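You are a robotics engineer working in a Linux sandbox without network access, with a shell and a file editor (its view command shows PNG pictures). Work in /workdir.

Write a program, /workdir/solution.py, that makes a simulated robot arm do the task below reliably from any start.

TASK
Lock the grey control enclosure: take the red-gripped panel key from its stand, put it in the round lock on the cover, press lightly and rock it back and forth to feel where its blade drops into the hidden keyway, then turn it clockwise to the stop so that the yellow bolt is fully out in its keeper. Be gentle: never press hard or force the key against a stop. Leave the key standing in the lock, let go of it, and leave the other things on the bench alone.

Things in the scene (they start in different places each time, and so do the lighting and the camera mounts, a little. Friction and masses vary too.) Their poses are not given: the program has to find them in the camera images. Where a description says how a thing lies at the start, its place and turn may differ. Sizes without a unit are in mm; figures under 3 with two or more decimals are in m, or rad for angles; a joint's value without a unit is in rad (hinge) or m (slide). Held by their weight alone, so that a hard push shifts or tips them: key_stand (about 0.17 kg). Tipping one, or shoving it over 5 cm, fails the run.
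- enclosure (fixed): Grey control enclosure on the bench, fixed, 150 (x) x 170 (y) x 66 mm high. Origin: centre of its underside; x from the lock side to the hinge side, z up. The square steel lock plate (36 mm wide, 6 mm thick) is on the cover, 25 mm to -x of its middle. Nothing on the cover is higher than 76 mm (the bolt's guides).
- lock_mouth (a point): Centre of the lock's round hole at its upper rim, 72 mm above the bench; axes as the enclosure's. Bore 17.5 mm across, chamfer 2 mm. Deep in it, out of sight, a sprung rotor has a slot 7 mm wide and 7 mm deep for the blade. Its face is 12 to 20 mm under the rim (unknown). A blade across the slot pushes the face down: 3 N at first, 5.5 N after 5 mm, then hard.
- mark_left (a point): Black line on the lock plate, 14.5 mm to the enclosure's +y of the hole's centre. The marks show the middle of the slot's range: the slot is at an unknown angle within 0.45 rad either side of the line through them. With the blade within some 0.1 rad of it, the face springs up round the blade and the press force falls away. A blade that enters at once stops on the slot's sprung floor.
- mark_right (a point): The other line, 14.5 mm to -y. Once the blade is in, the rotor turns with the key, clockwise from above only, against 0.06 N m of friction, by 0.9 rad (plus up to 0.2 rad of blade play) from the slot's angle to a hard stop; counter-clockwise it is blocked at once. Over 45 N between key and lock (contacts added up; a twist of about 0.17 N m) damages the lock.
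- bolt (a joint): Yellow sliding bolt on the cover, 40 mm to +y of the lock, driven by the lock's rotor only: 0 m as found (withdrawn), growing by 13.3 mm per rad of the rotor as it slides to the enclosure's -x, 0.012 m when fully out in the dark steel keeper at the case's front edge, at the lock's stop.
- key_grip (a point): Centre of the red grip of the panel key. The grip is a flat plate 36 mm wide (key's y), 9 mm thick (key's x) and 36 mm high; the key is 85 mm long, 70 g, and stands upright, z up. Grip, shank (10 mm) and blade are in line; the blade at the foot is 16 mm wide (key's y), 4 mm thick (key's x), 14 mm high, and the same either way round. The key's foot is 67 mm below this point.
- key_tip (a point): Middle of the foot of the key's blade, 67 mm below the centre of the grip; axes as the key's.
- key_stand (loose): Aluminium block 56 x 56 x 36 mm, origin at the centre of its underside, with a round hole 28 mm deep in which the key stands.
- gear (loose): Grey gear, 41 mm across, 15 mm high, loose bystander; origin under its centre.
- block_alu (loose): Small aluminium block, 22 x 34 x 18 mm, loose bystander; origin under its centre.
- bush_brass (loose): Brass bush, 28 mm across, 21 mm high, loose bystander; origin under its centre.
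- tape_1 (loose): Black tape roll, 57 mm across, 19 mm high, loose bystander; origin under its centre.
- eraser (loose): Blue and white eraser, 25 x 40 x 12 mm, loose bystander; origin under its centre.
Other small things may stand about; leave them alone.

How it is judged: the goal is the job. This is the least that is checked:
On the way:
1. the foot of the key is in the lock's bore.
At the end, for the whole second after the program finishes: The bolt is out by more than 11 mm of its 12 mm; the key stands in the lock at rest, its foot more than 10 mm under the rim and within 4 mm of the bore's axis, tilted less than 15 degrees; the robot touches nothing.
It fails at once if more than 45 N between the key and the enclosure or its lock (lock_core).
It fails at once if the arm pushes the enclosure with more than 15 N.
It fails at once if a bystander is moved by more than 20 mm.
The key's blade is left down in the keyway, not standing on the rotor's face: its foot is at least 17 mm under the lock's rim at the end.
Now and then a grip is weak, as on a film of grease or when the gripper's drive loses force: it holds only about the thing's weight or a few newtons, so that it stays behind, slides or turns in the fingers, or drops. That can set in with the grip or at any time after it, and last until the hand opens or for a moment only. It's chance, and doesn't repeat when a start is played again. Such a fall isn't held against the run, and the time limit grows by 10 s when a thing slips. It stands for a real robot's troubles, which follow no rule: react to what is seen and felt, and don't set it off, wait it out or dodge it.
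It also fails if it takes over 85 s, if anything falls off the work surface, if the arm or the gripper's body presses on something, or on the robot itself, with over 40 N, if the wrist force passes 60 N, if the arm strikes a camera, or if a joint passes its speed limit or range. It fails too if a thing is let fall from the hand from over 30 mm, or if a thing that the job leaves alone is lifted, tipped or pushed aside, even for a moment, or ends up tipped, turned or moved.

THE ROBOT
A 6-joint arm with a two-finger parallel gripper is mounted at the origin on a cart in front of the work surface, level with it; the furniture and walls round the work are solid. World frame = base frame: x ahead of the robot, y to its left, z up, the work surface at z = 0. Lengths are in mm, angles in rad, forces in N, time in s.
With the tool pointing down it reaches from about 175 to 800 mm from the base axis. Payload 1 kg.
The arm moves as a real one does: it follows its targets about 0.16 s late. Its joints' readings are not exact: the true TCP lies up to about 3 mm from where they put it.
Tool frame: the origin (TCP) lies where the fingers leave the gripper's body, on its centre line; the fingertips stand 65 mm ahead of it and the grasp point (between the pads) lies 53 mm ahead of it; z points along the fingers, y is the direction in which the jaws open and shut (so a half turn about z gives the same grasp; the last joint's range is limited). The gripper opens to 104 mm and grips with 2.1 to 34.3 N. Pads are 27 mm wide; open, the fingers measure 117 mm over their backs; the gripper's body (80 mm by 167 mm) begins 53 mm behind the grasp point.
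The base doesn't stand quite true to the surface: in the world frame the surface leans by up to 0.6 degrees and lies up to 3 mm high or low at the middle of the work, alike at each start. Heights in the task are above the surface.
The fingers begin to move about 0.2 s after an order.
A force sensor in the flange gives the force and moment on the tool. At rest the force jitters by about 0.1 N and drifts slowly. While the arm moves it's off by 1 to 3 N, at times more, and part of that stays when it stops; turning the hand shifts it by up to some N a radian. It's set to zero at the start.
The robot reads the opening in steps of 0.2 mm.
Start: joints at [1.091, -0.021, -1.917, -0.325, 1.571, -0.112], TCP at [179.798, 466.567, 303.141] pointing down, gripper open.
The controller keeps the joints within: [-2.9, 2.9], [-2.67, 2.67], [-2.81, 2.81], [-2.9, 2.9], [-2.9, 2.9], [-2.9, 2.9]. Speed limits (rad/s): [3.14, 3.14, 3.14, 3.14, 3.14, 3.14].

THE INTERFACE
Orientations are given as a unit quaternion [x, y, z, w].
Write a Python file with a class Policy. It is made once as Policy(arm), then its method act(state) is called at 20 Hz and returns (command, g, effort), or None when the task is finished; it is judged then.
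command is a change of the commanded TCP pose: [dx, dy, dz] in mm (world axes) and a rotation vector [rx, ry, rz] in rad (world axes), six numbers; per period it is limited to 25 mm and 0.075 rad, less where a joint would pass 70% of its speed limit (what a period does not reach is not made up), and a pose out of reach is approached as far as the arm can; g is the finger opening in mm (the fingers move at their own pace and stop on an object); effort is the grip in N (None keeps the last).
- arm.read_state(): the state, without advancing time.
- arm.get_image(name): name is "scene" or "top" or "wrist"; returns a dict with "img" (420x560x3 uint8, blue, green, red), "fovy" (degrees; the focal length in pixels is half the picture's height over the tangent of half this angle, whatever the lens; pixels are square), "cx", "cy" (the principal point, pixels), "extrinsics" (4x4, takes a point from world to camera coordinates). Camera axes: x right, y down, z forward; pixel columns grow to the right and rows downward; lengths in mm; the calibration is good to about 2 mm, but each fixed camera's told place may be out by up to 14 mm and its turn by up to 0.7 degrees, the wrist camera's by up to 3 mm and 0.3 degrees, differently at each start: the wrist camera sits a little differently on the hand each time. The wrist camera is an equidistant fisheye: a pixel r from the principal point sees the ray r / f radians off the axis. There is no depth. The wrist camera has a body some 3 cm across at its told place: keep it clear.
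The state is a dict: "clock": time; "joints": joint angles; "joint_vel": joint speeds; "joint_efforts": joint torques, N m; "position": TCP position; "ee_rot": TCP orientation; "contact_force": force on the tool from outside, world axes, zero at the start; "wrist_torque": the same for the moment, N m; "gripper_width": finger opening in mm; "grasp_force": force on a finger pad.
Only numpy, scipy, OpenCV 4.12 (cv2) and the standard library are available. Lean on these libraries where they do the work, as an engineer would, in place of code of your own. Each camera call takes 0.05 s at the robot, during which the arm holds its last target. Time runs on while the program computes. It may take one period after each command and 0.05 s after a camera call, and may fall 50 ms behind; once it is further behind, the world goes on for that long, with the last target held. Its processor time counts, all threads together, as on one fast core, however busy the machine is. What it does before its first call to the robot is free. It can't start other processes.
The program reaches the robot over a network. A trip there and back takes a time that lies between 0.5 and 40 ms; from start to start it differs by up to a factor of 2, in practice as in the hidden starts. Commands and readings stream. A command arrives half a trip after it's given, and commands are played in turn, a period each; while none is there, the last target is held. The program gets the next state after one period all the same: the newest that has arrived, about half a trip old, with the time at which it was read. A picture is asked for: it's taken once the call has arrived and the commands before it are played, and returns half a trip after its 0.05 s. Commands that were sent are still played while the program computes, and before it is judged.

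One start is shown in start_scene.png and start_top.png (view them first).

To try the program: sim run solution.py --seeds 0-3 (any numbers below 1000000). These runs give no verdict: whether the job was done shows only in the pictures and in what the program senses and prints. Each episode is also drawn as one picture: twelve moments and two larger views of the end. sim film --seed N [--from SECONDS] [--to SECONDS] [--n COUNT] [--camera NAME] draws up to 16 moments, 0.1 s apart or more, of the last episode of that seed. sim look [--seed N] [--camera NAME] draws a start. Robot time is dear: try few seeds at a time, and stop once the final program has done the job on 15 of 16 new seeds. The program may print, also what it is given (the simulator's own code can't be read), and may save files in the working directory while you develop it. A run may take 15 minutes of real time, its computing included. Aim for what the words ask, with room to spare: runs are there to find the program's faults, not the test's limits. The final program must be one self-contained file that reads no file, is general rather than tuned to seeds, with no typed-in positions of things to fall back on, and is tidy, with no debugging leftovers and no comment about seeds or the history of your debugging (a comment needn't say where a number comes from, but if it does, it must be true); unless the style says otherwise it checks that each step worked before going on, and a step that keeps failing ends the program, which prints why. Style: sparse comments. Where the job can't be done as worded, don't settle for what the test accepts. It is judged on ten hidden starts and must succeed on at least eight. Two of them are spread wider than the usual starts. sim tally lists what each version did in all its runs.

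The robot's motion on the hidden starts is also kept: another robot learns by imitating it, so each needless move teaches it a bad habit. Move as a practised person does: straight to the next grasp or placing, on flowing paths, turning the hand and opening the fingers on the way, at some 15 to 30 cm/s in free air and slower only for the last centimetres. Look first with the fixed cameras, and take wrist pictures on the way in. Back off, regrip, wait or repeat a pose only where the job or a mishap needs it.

View /workdir/start_scene.png

View /workdir/start_top.png

```bash
cd /workdir; ls -la; sim --help; sim run --help; sim look --help; sim film --help; nproc; python3 -V
```

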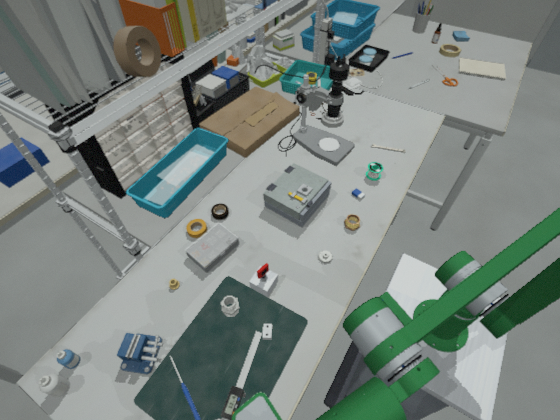

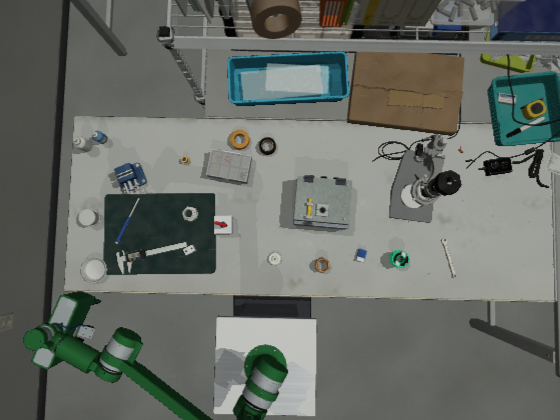

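```text
total 664
drwxr-xr-x  3 agent agent   4096 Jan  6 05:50 .
drwxr-xr-x 23 root  root    4096 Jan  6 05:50 ..
drwxr-xr-x  2 agent agent   4096 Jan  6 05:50 pics
-rw-r--r--  1 agent agent 374425 Jan  1  1970 start_scene.png
-rw-r--r--  1 agent agent 289692 Jan  1  1970 start_top.png
usage: sim [-h] {run,look,film,tally} ...

positional arguments:
  {run,look,film,tally}

options:
  -h, --help            show this help message and exit
usage: sim run [-h] [--seeds SEEDS] [--film] program

positional arguments:
  program

options:
  -h, --help     show this help message and exit
  --seeds SEEDS
  --film
usage: sim look [-h] [--seed SEED] [--camera CAMERA]

options:
  -h, --help       show this help message and exit
  --seed SEED
  --camera CAMERA
usage: sim film [-h] [--seed SEED] [--from START] [--to STOP] [--n N]
                [--camera CAMERA]

options:
  -h, --help       show this help message and exit
  --seed SEED
  --from START
  --to STOP
  --n N
  --camera CAMERA
4
Python 3.13.15
```

```bash
cd /workdir; sim look --seed 0 --camera wrist; sim look --seed 1 --camera top; sim look --seed 2; ls -R pics; sim tally
```

```text
picture: /workdir/pics/look_1.png
picture: /workdir/pics/look_2.png
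picture: /workdir/pics/look_3.png
pics:
look_1.png
look_2.png
look_3.png
no runs yet
```

View /workdir/pics/look_1.png

View /workdir/pics/look_2.png

View /workdir/pics/look_3.png

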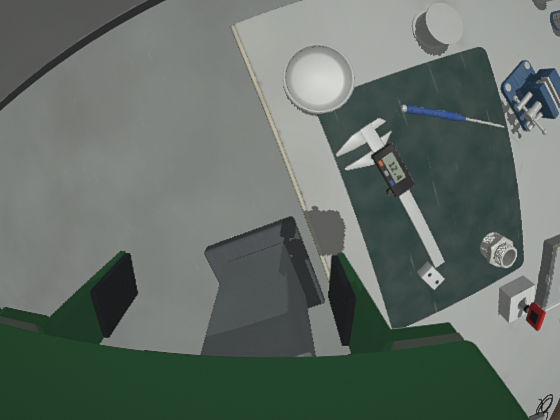

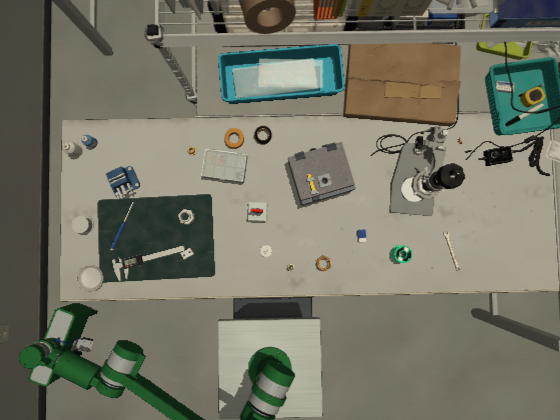

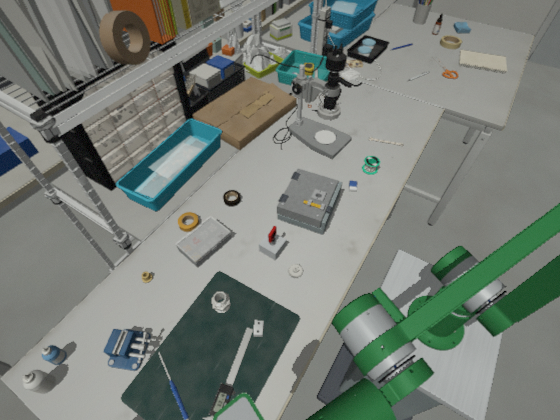

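```bash
cd /workdir; mkdir -p data; cat > probe0.py <<'E'
import numpy as np, cv2, pickle, glob
class Policy:
    def __init__(s, arm):
        s.arm=arm
    def act(s, st):
        d={n:s.arm.get_image(n) for n in ('scene','top','wrist')}
        d['state']=st
        k=len(glob.glob('/workdir/data/s_*.pkl'))
        import time,os
        fn='/workdir/data/s_%d.pkl'%time.time_ns()
        pickle.dump(d,open(fn,'wb'))
        print(fn)
        np.set_printoptions(precision=3,suppress=True)
        for n in ('scene','top','wrist'):
            print(n,d[n]['fovy'],d[n]['cx'],d[n]['cy'],np.linalg.inv(d[n]['extrinsics']))
        print(st)
        return None
E
sim run probe0.py --seeds 0-1; ls data
```

```text
seed 0: ran (1.47 s)
  peaks (forces smoothed over 0.04 s; joint_speed as a share of its limit): {'wrist_N': 0.01, 'joint_speed': 0.0}
  printed:
    /workdir/data/s_1799214685957251110.pkl
    scene 64.45927243045591 279.16871991637254 205.25195709606294 [[ -0.872  -0.38    0.308 181.634]
     [ -0.489   0.685  -0.54  457.261]
     [ -0.006  -0.621  -0.784 816.313]
     [  0.      0.      0.      1.   ]]
    top 51.166696582477506 282.76149943836043 210.6167211087559 [[  -0.003   -0.997    0.075  417.104]
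     [  -1.       0.002   -0.009  -12.084]
     [   0.009   -0.075   -0.997 1385.39 ]
     [   0.       0.       0.       1.   ]]
    wrist 65.70646984690485 272.2168114002152 209.70949799020227 [[  0.934  -0.341  -0.109 229.962]
     [ -0.358  -0.891  -0.28  530.638]
     [ -0.002   0.3    -0.954 383.45 ]
     [  0.      0.      0.      1.   ]]
    {'clock': 0.0, 'joints': array([ 1.093, -0.019, -1.917, -0.32 ,  1.572, -0.112]), 'joint_vel': array([ 0.   , -0.   , -0.001, -0.   , -0.   , -0.   ]), 'joint_efforts': array([-0.016, -8.317, 10.167, -1.884, -0.017,  0.012]), 'position': array([178.339, 466.511, 301.59 ]), 'ee_rot': array([ 0.824,  0.567, -0.003,  0.001]), 'contact_force': array([0., 0., 0.]), 'wrist_torque': array([-0.   , -0.001,  0.001]), 'grasp_force': 0.0, 'gripper_width': 103.66799999999999}
seed 1: ran (1.47 s)
  peaks (forces smoothed over 0.04 s; joint_speed as a share of its limit): {'wrist_N': 0.01, 'joint_speed': 0.0}
  printed:
    /workdir/data/s_1799214685904549829.pkl
    scene 64.45927243045591 279.16871991637254 205.25195709606294 [[ -0.836  -0.431   0.34  201.232]
     [ -0.549   0.653  -0.522 477.942]
     [  0.003  -0.623  -0.782 811.031]
     [  0.      0.      0.      1.   ]]
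    top 51.166696582477506 282.76149943836043 210.6167211087559 [[  -0.019   -0.999    0.051  406.916]
     [  -1.       0.019   -0.009  -19.838]
     [   0.008   -0.051   -0.999 1374.681]
     [   0.       0.       0.       1.   ]]
    wrist 65.70646984690485 272.2168114002152 209.70949799020227 [[  0.934  -0.341  -0.109 229.962]
     [ -0.358  -0.891  -0.28  530.638]
     [ -0.002   0.3    -0.954 383.445]
     [  0.      0.      0.      1.   ]]
    {'clock': 0.0, 'joints': array([ 1.093, -0.019, -1.917, -0.32 ,  1.572, -0.112]), 'joint_vel': array([-0.   ,  0.   , -0.001,  0.   ,  0.001,  0.   ]), 'joint_efforts': array([-0.01 , -8.356, 10.182, -1.88 ,  0.016,  0.027]), 'position': array([178.337, 466.512, 301.586]), 'ee_rot': array([ 0.824,  0.567, -0.003,  0.001]), 'contact_force': array([0., 0., 0.]), 'wrist_torque': array([0.014, 0.009, 0.005]), 'grasp_force': 0.0, 'gripper_width': 103.66799999999999}
2 run
s_1799214685904549829.pkl
s_1799214685957251110.pkl
```

```bash
cd /workdir; sed -i 's/^        for n in (.scene.,.top.,.wrist.):$/        for n in ():/; s/^        print(st)//' probe0.py; sim run probe0.py --seeds 2-15 | grep -E "seed|pkl" | paste - - > data/list.txt; cat data/list.txt
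cat > m.py <<'E'
import pickle,glob,cv2,numpy as np,re,os
from scipy.spatial.transform import Rotation as R
os.rename('data/s_1799214685957251110.pkl','data/start0.pkl');os.rename('data/s_1799214685904549829.pkl','data/start1.pkl')
for l in open('data/list.txt'):
    os.rename(l.split()[-1],'data/start%s.pkl'%re.search(r'seed (\d+)',l).group(1))
ims=[];im2=[]
for i in range(16):
    d=pickle.load(open(f'data/start{i}.pkl','rb'))
    ims.append(cv2.resize(d['top']['img'][110:310,170:430],None,fx=1.8,fy=1.8,interpolation=cv2.INTER_CUBIC))
    im2.append(cv2.resize(d['scene']['img'][130:330,170:430],None,fx=1.8,fy=1.8,interpolation=cv2.INTER_CUBIC))
for n,I in (('a',ims),('b',im2)):
    cv2.imwrite(f'pics/{n}.png',np.vstack([np.hstack(I[i:i+4]) for i in range(0,16,4)]))
st=d['state'];T=np.eye(4);T[:3,:3]=R.from_quat(st['ee_rot']).as_matrix();T[:3,3]=st['position']
np.set_printoptions(precision=3,suppress=True)
print(T);print(np.linalg.inv(T)@np.linalg.inv(d['wrist']['extrinsics']))
E
python3 m.py
```

View /workdir/pics/a.png

View /workdir/pics/b.png

```text
seed 2: ran (1.47 s)	    /workdir/data/s_1799214709333125274.pkl
seed 3: ran (1.47 s)	    /workdir/data/s_1799214709569187081.pkl
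seed 4: ran (1.46 s)	    /workdir/data/s_1799214711495564600.pkl
seed 5: ran (1.46 s)	    /workdir/data/s_1799214711753846987.pkl
seed 6: ran (1.47 s)	    /workdir/data/s_1799214718928151148.pkl
seed 7: ran (1.46 s)	    /workdir/data/s_1799214720069925968.pkl
seed 8: ran (1.46 s)	    /workdir/data/s_1799214723282345060.pkl
seed 9: ran (1.46 s)	    /workdir/data/s_1799214723679433584.pkl
seed 10: ran (1.46 s)	    /workdir/data/s_1799214726957945283.pkl
seed 11: ran (1.46 s)	    /workdir/data/s_1799214728866709623.pkl
seed 12: ran (1.46 s)	    /workdir/data/s_1799214732020867201.pkl
seed 13: ran (1.46 s)	    /workdir/data/s_1799214733313400282.pkl
seed 14: ran (1.46 s)	    /workdir/data/s_1799214734862738832.pkl
seed 15: ran (1.46 s)	    /workdir/data/s_1799214737080745947.pkl
[[  0.358   0.934  -0.004 178.339]
 [  0.934  -0.358  -0.005 466.509]
 [ -0.006  -0.002  -1.    301.584]
 [  0.      0.      0.      1.   ]]
[[ -0.     -0.956  -0.294  77.837]
 [  1.     -0.      0.001  25.08 ]
 [ -0.001  -0.294   0.956 -82.41 ]
 [  0.      0.      0.      1.   ]]
```

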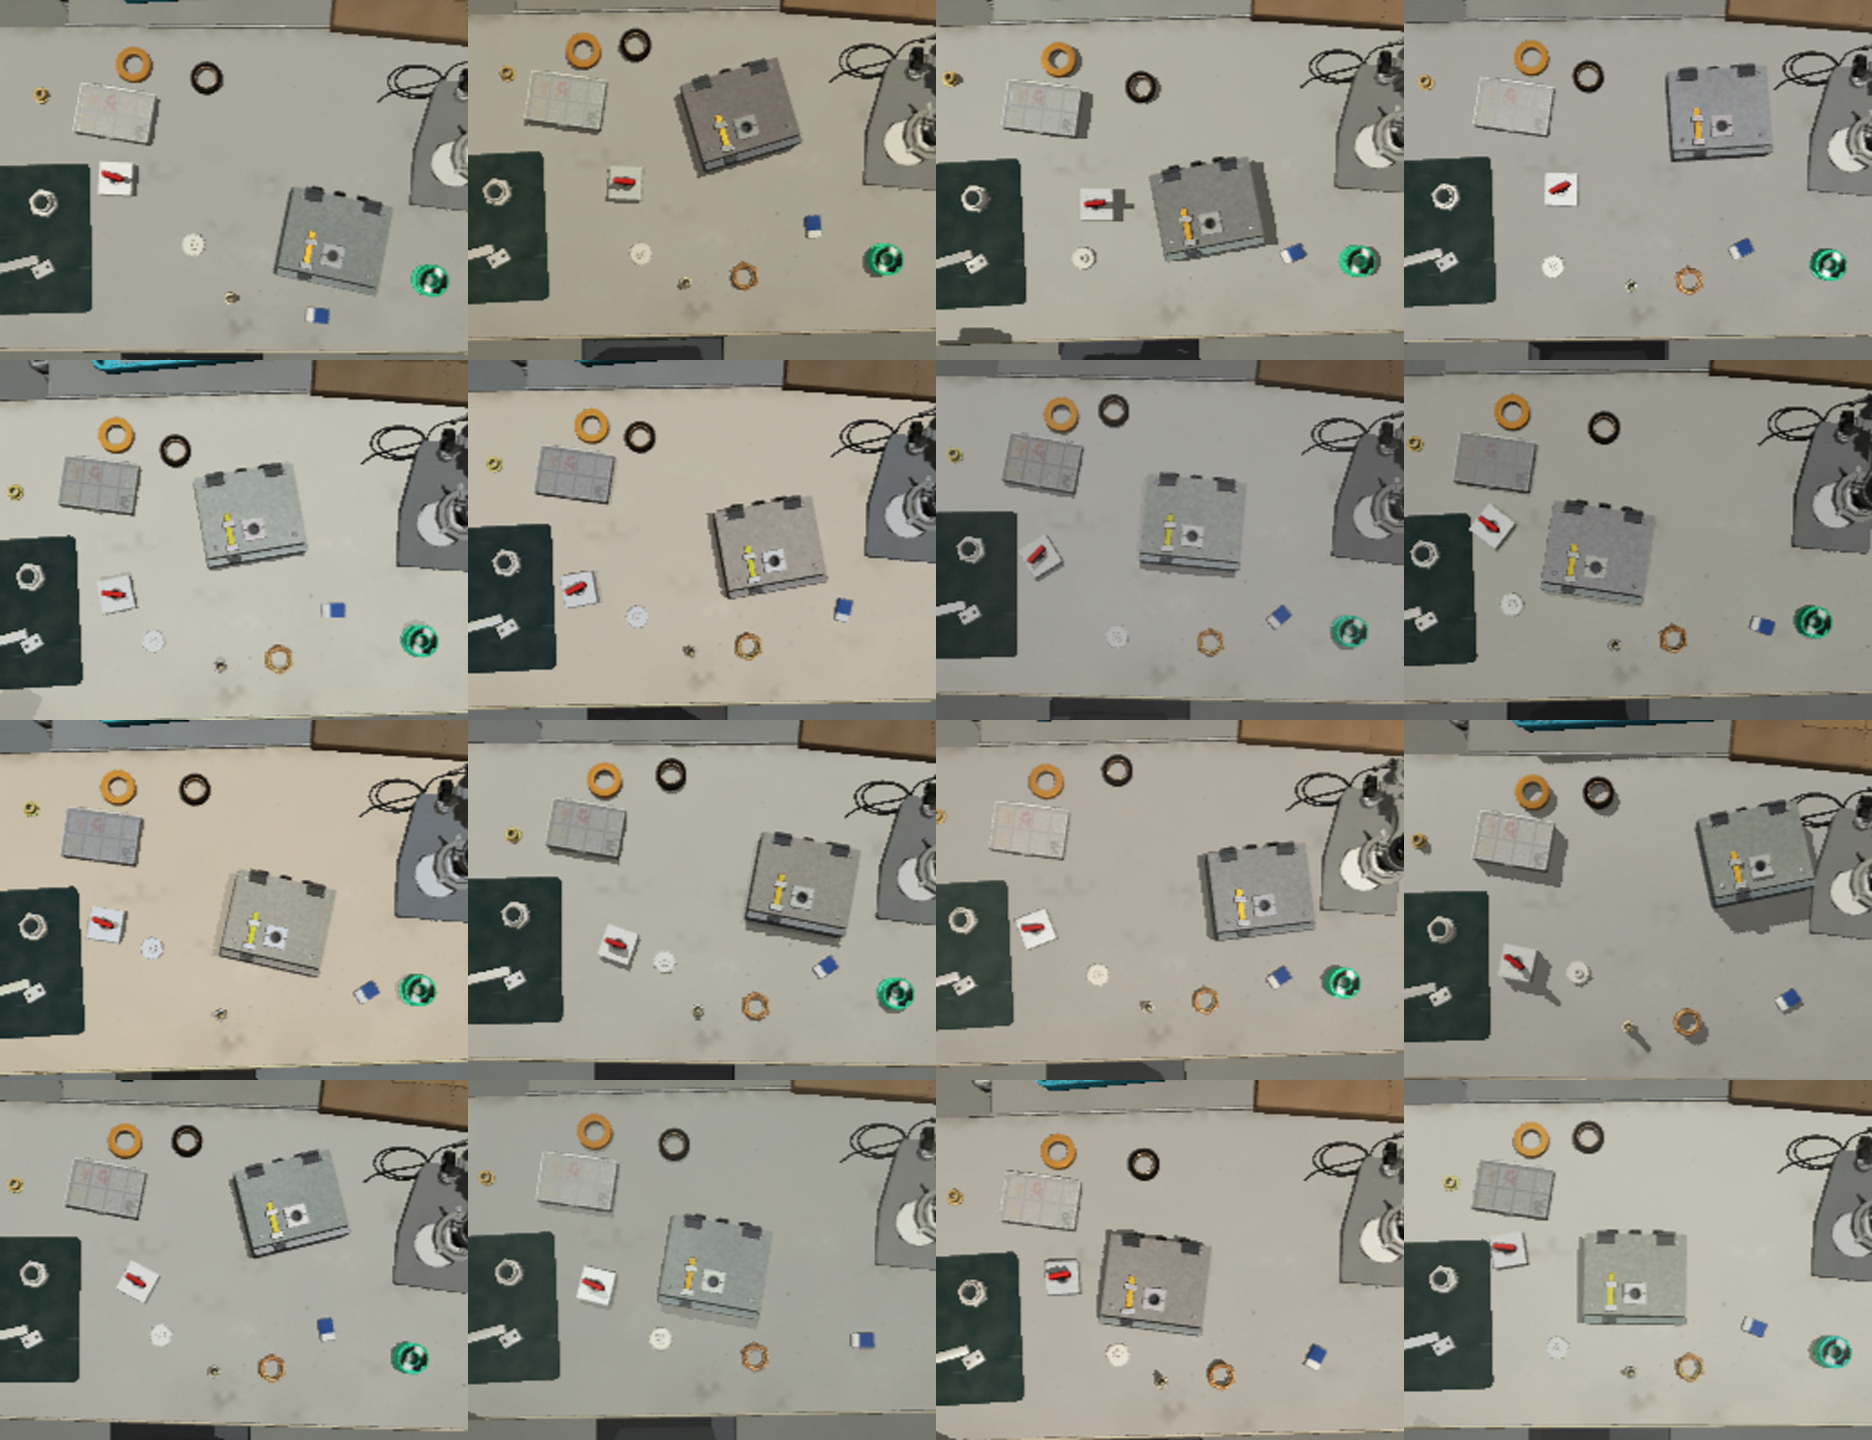

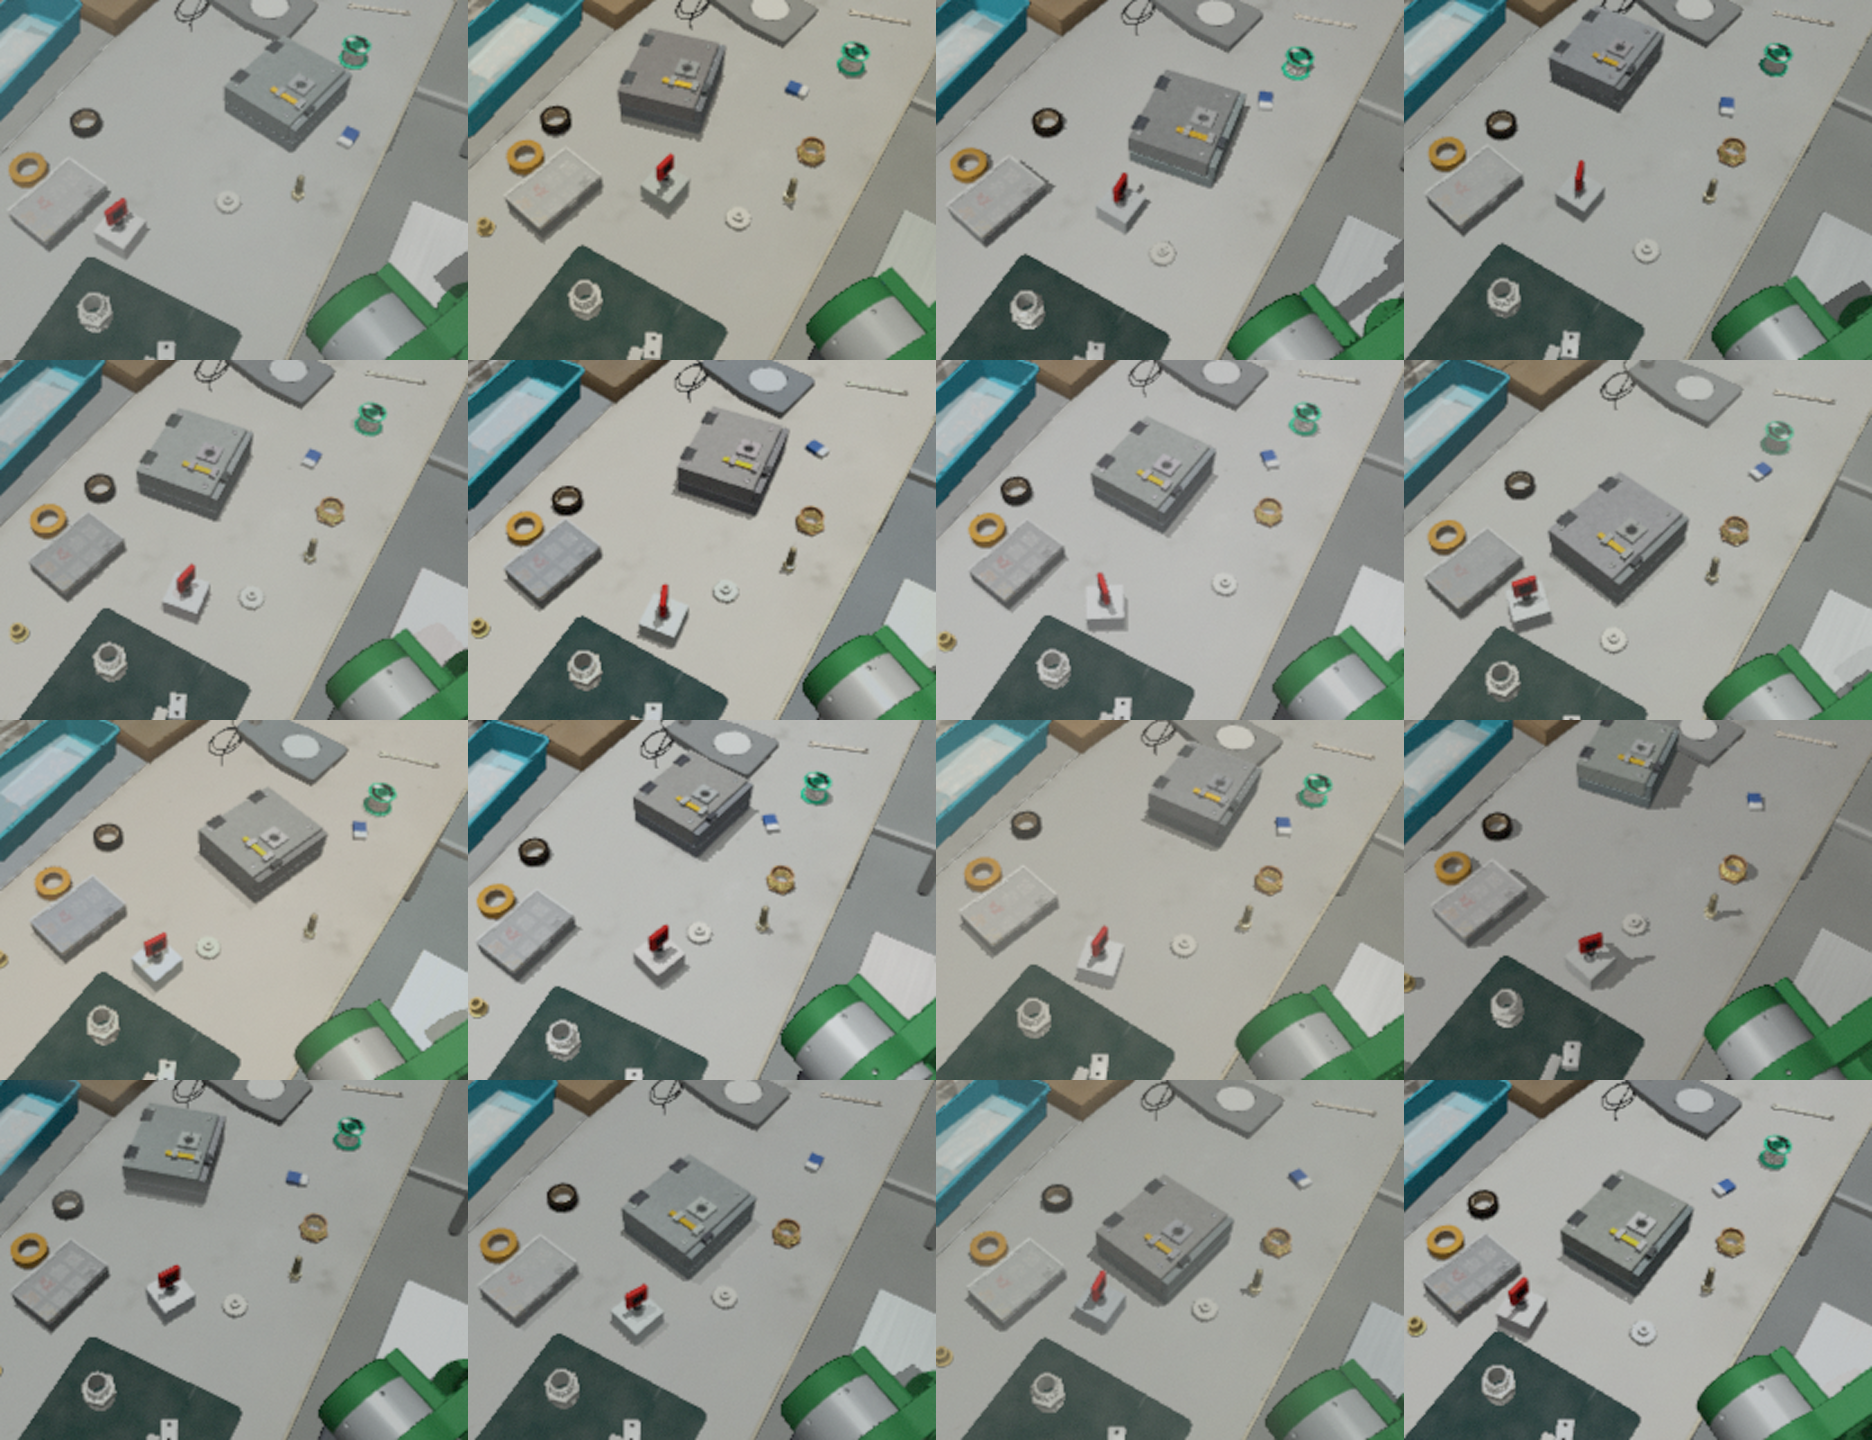

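```bash
cd /workdir; cat > c.py <<'E'
import pickle,cv2,numpy as np
np.set_printoptions(precision=1,suppress=True,linewidth=200)
def back(c,uv,z):
    f=210/np.tan(np.radians(c['fovy']/2));T=np.linalg.inv(c['extrinsics'])
    d=T[:3,:3]@np.array([(uv[0]-c['cx'])/f,(uv[1]-c['cy'])/f,1]);return T[:3,3]+d*(z-T[2,3])/d[2]
for i in range(16):
    d=pickle.load(open(f'data/start{i}.pkl','rb'))
    print('seed',i)
    for n in ('top','scene'):
        c=d[n];h=cv2.cvtColor(c['img'],cv2.COLOR_BGR2HSV)
        for nm,m,z in (('red',((h[...,0]<6)|(h[...,0]>172))&(h[...,1]>130)&(h[...,2]>50),80),('yel',(h[...,0]>=17)&(h[...,0]<36)&(h[...,1]>130)&(h[...,2]>110),72)):
            m=m.astype(np.uint8)
            k,l,s,ce=cv2.connectedComponentsWithStats(m)
            o=''
            for j in range(1,k):
                p=back(c,ce[j],z)
                if s[j,4]>=8 and 200<p[0]<720 and abs(p[1])<450: o+=f' {p[:2]} a{s[j,4]} {np.median(h[l==j],0).astype(int)};'
            print('  ',n,nm,o)
E
python3 c.py
```

```text
seed 0
   top red  [524.4 125.3] a36 [  1 206 178];
   top yel  [715.5  93.6] a177 [ 17 182 180]; [ 426.7 -203.3] a15 [ 22 182 227]; [ 396.2 -196.9] a32 [ 22 185 235];
   scene red  [510.8 120.6] a32 [  1 156 170];
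   scene yel  [ 381.5 -199.6] a19 [ 23 161 200]; [668.8 125.2] a122 [ 19 139 171];
seed 1
   top red  [475.7  45.6] a40 [  1 209 182];
   top yel  [697.6 110.3] a153 [ 17 187 179]; [658.2 233. ] a18 [ 20 135 167]; [ 577.2 -112. ] a12 [ 23 185 214]; [ 547.1 -120.3] a34 [ 24 185 211];
   scene red  [487.9  40.3] a71 [  1 199 113];
   scene yel  [ 589.9 -117.1] a8 [ 23 174 191]; [ 559.6 -125.8] a25 [ 24 179 204]; [682.  135.4] a158 [ 20 168 179];
seed 2
   top red  [468.2  41.5] a35 [  1 211 167];
   top yel  [719.3  98.5] a164 [ 17 184 183]; [ 448.5 -108.5] a15 [ 20 184 210]; [ 418.  -113.9] a36 [ 20 187 203];
   scene red  [446.1  60.7] a58 [  1 204 126];
   scene yel  [428.5 -87.6] a10 [ 23 180 183]; [398.2 -92.4] a28 [ 23 182 184]; [664.3 147.5] a179 [ 20 167 166];
seed 3
   top red  [483.8  37.2] a36 [  1 202 177];
   top yel  [707.1  83.7] a162 [ 17 182 181]; [ 611.1 -196.6] a13 [ 20 170 218]; [ 579.6 -198.6] a28 [ 20 191 219];
   scene red  [483.4  57.6] a51 [  1 200 143];
   scene yel  [ 582.9 -180.2] a19 [ 23 183 175]; [681.8 133. ] a149 [ 20 165 166];
seed 4
   top red  [431.2 107.5] a38 [  1 203 189];
   top yel  [695.9  95.8] a184 [ 18 181 200]; [550.1 -84. ] a9 [ 29 174 195]; [519.5 -87.6] a27 [ 29 177 204];
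   scene red  [437.6 100.2] a33 [  1 162 177];
   scene yel  [528.9 -91.6] a19 [ 26 155 185]; [676.9 132. ] a130 [ 19 148 182];
seed 5
   top red  [426.2 122.4] a36 [  1 206 178];
   top yel  [704.5  91.1] a169 [ 18 183 193]; [ 485.2 -168.9] a12 [ 31 168 195]; [ 454.4 -173.6] a30 [ 30 176 192];
   scene red  [430.2 124.6] a54 [  1 200 172];
   scene yel  [ 465.  -176.9] a21 [ 29 170 186]; [686.2 130.5] a149 [ 20 165 191];
seed 6
   top red  [463.1 123.9] a32 [  1 174 162];
   top yel  [706.1  90.3] a138 [ 18 167 171]; [ 531.8 -101. ] a10 [ 29 153 168]; [500.2 -98.7] a23 [ 29 159 171];
   scene red  [478.9 130.1] a31 [  1 165 189];
   scene yel  [514.4 -89.3] a20 [ 25 154 192]; [692.7 137.4] a154 [ 20 157 187];
seed 7
   top red  [520.7 134. ] a36 [  1 209 163];
   top yel  [709.3  95.8] a169 [ 17 186 167]; [481.4  -5.3] a12 [ 26 183 176]; [449.8  -0.2] a31 [ 26 185 177];
   scene red  [508.5 141.2] a46 [  1 168 175];
   scene yel  [662.3 135.2] a140 [ 20 151 181]; [435.8  10.9] a28 [ 24 164 192];
seed 8
   top red  [474.7 116.4] a34 [  1 204 189];
   top yel  [707.8  87.5] a174 [ 18 184 201]; [ 478.6 -139.4] a11 [ 31 173 200]; [ 446.9 -131.2] a28 [ 31 176 203];
   scene red  [488.9 120.7] a44 [  2 160 168];
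   scene yel  [ 463.9 -131.6] a18 [ 28 151 193]; [692.7 124. ] a139 [ 19 149 190];
seed 9
   top red  [439.1  74.6] a34 [  1 200 169];
   top yel  [ 552.3 -204.8] a11 [ 25 177 193]; [ 522.3 -198. ] a30 [ 25 184 201];
   scene red  [416.6  80.5] a66 [  1 203  94];
   scene yel  [ 501.8 -192. ] a20 [ 24 176 193]; [671.1 138.7] a152 [ 20 163 189];
seed 10
   top red  [454.8 126.5] a33 [  1 186 174];
   top yel  [693.5  93.9] a58 [ 17 172 189]; [ 503.8 -223.7] a12 [ 24 176 229]; [ 472.5 -226.5] a30 [ 24 174 228];
   scene red  [458.1 125.2] a32 [  2 148 178];
   scene yel  [ 472.7 -223.3] a19 [ 23 155 204]; [679.4 136.3] a111 [ 19 138 180];
seed 11
   top red  [402.4 116.7] a35 [  1 210 148];
   top yel  [689.   94.5] a158 [ 17 184 169]; [ 585.2 -244.7] a11 [ 21 189 199]; [ 554.9 -251.3] a33 [ 21 191 196];
   scene red  [410.6 117.5] a79 [  1 204 106];
   scene yel  [ 564.7 -250.1] a20 [ 23 181 174]; [669.1 129.9] a152 [ 19 170 154];
seed 12
   top red  [466.3  76.4] a33 [  1 201 176];
   top yel  [707.  102.3] a168 [ 17 183 188]; [ 598.6 -148.3] a10 [ 29 176 204]; [ 568.3 -155.6] a29 [ 29 176 211];
   scene red  [465.2  69.4] a68 [  1 200  86];
   scene yel  [ 598.6 -157.1] a8 [ 25 166 169]; [ 569.2 -165.5] a19 [ 25 178 175]; [681.3 126.6] a157 [ 20 168 164];
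seed 13
   top red  [461.4 107.3] a32 [  1 187 182];
   top yel  [496.2 -57.2] a11 [ 22 166 207]; [465.2 -51.4] a28 [ 22 173 203];
   scene red  [442.4 101.8] a80 [  1 199 100];
   scene yel  [448.2 -59. ] a26 [ 24 183 173]; [675.7 128.8] a155 [ 20 167 165];
seed 14
   top red  [492.1 106.7] a42 [  1 206 187];
   top yel  [701.4 108.4] a162 [ 17 184 188]; [629.7 277.6] a12 [ 19 132 145]; [483.1 -11.4] a13 [ 21 176 214]; [451.2  -6.9] a31 [ 21 186 216];
   scene red  [495.6 105. ] a33 [  1 157 173];
   scene yel  [676.2 144.2] a115 [ 19 138 169]; [453.5  -3.5] a23 [ 23 150 180];
seed 15
   top red  [523.9 144.5] a34 [  1 175 192];
   top yel  [705.4 101.1] a161 [ 18 162 198]; [440.3 -31.6] a18 [ 30 158 204];
   scene red  [510.1 142.2] a80 [  1 201  94];
   scene yel  [663.9 129.1] a152 [ 20 166 184]; [460.2 -31.4] a8 [ 28 169 183]; [429.9 -30.8] a28 [ 29 172 186];
```

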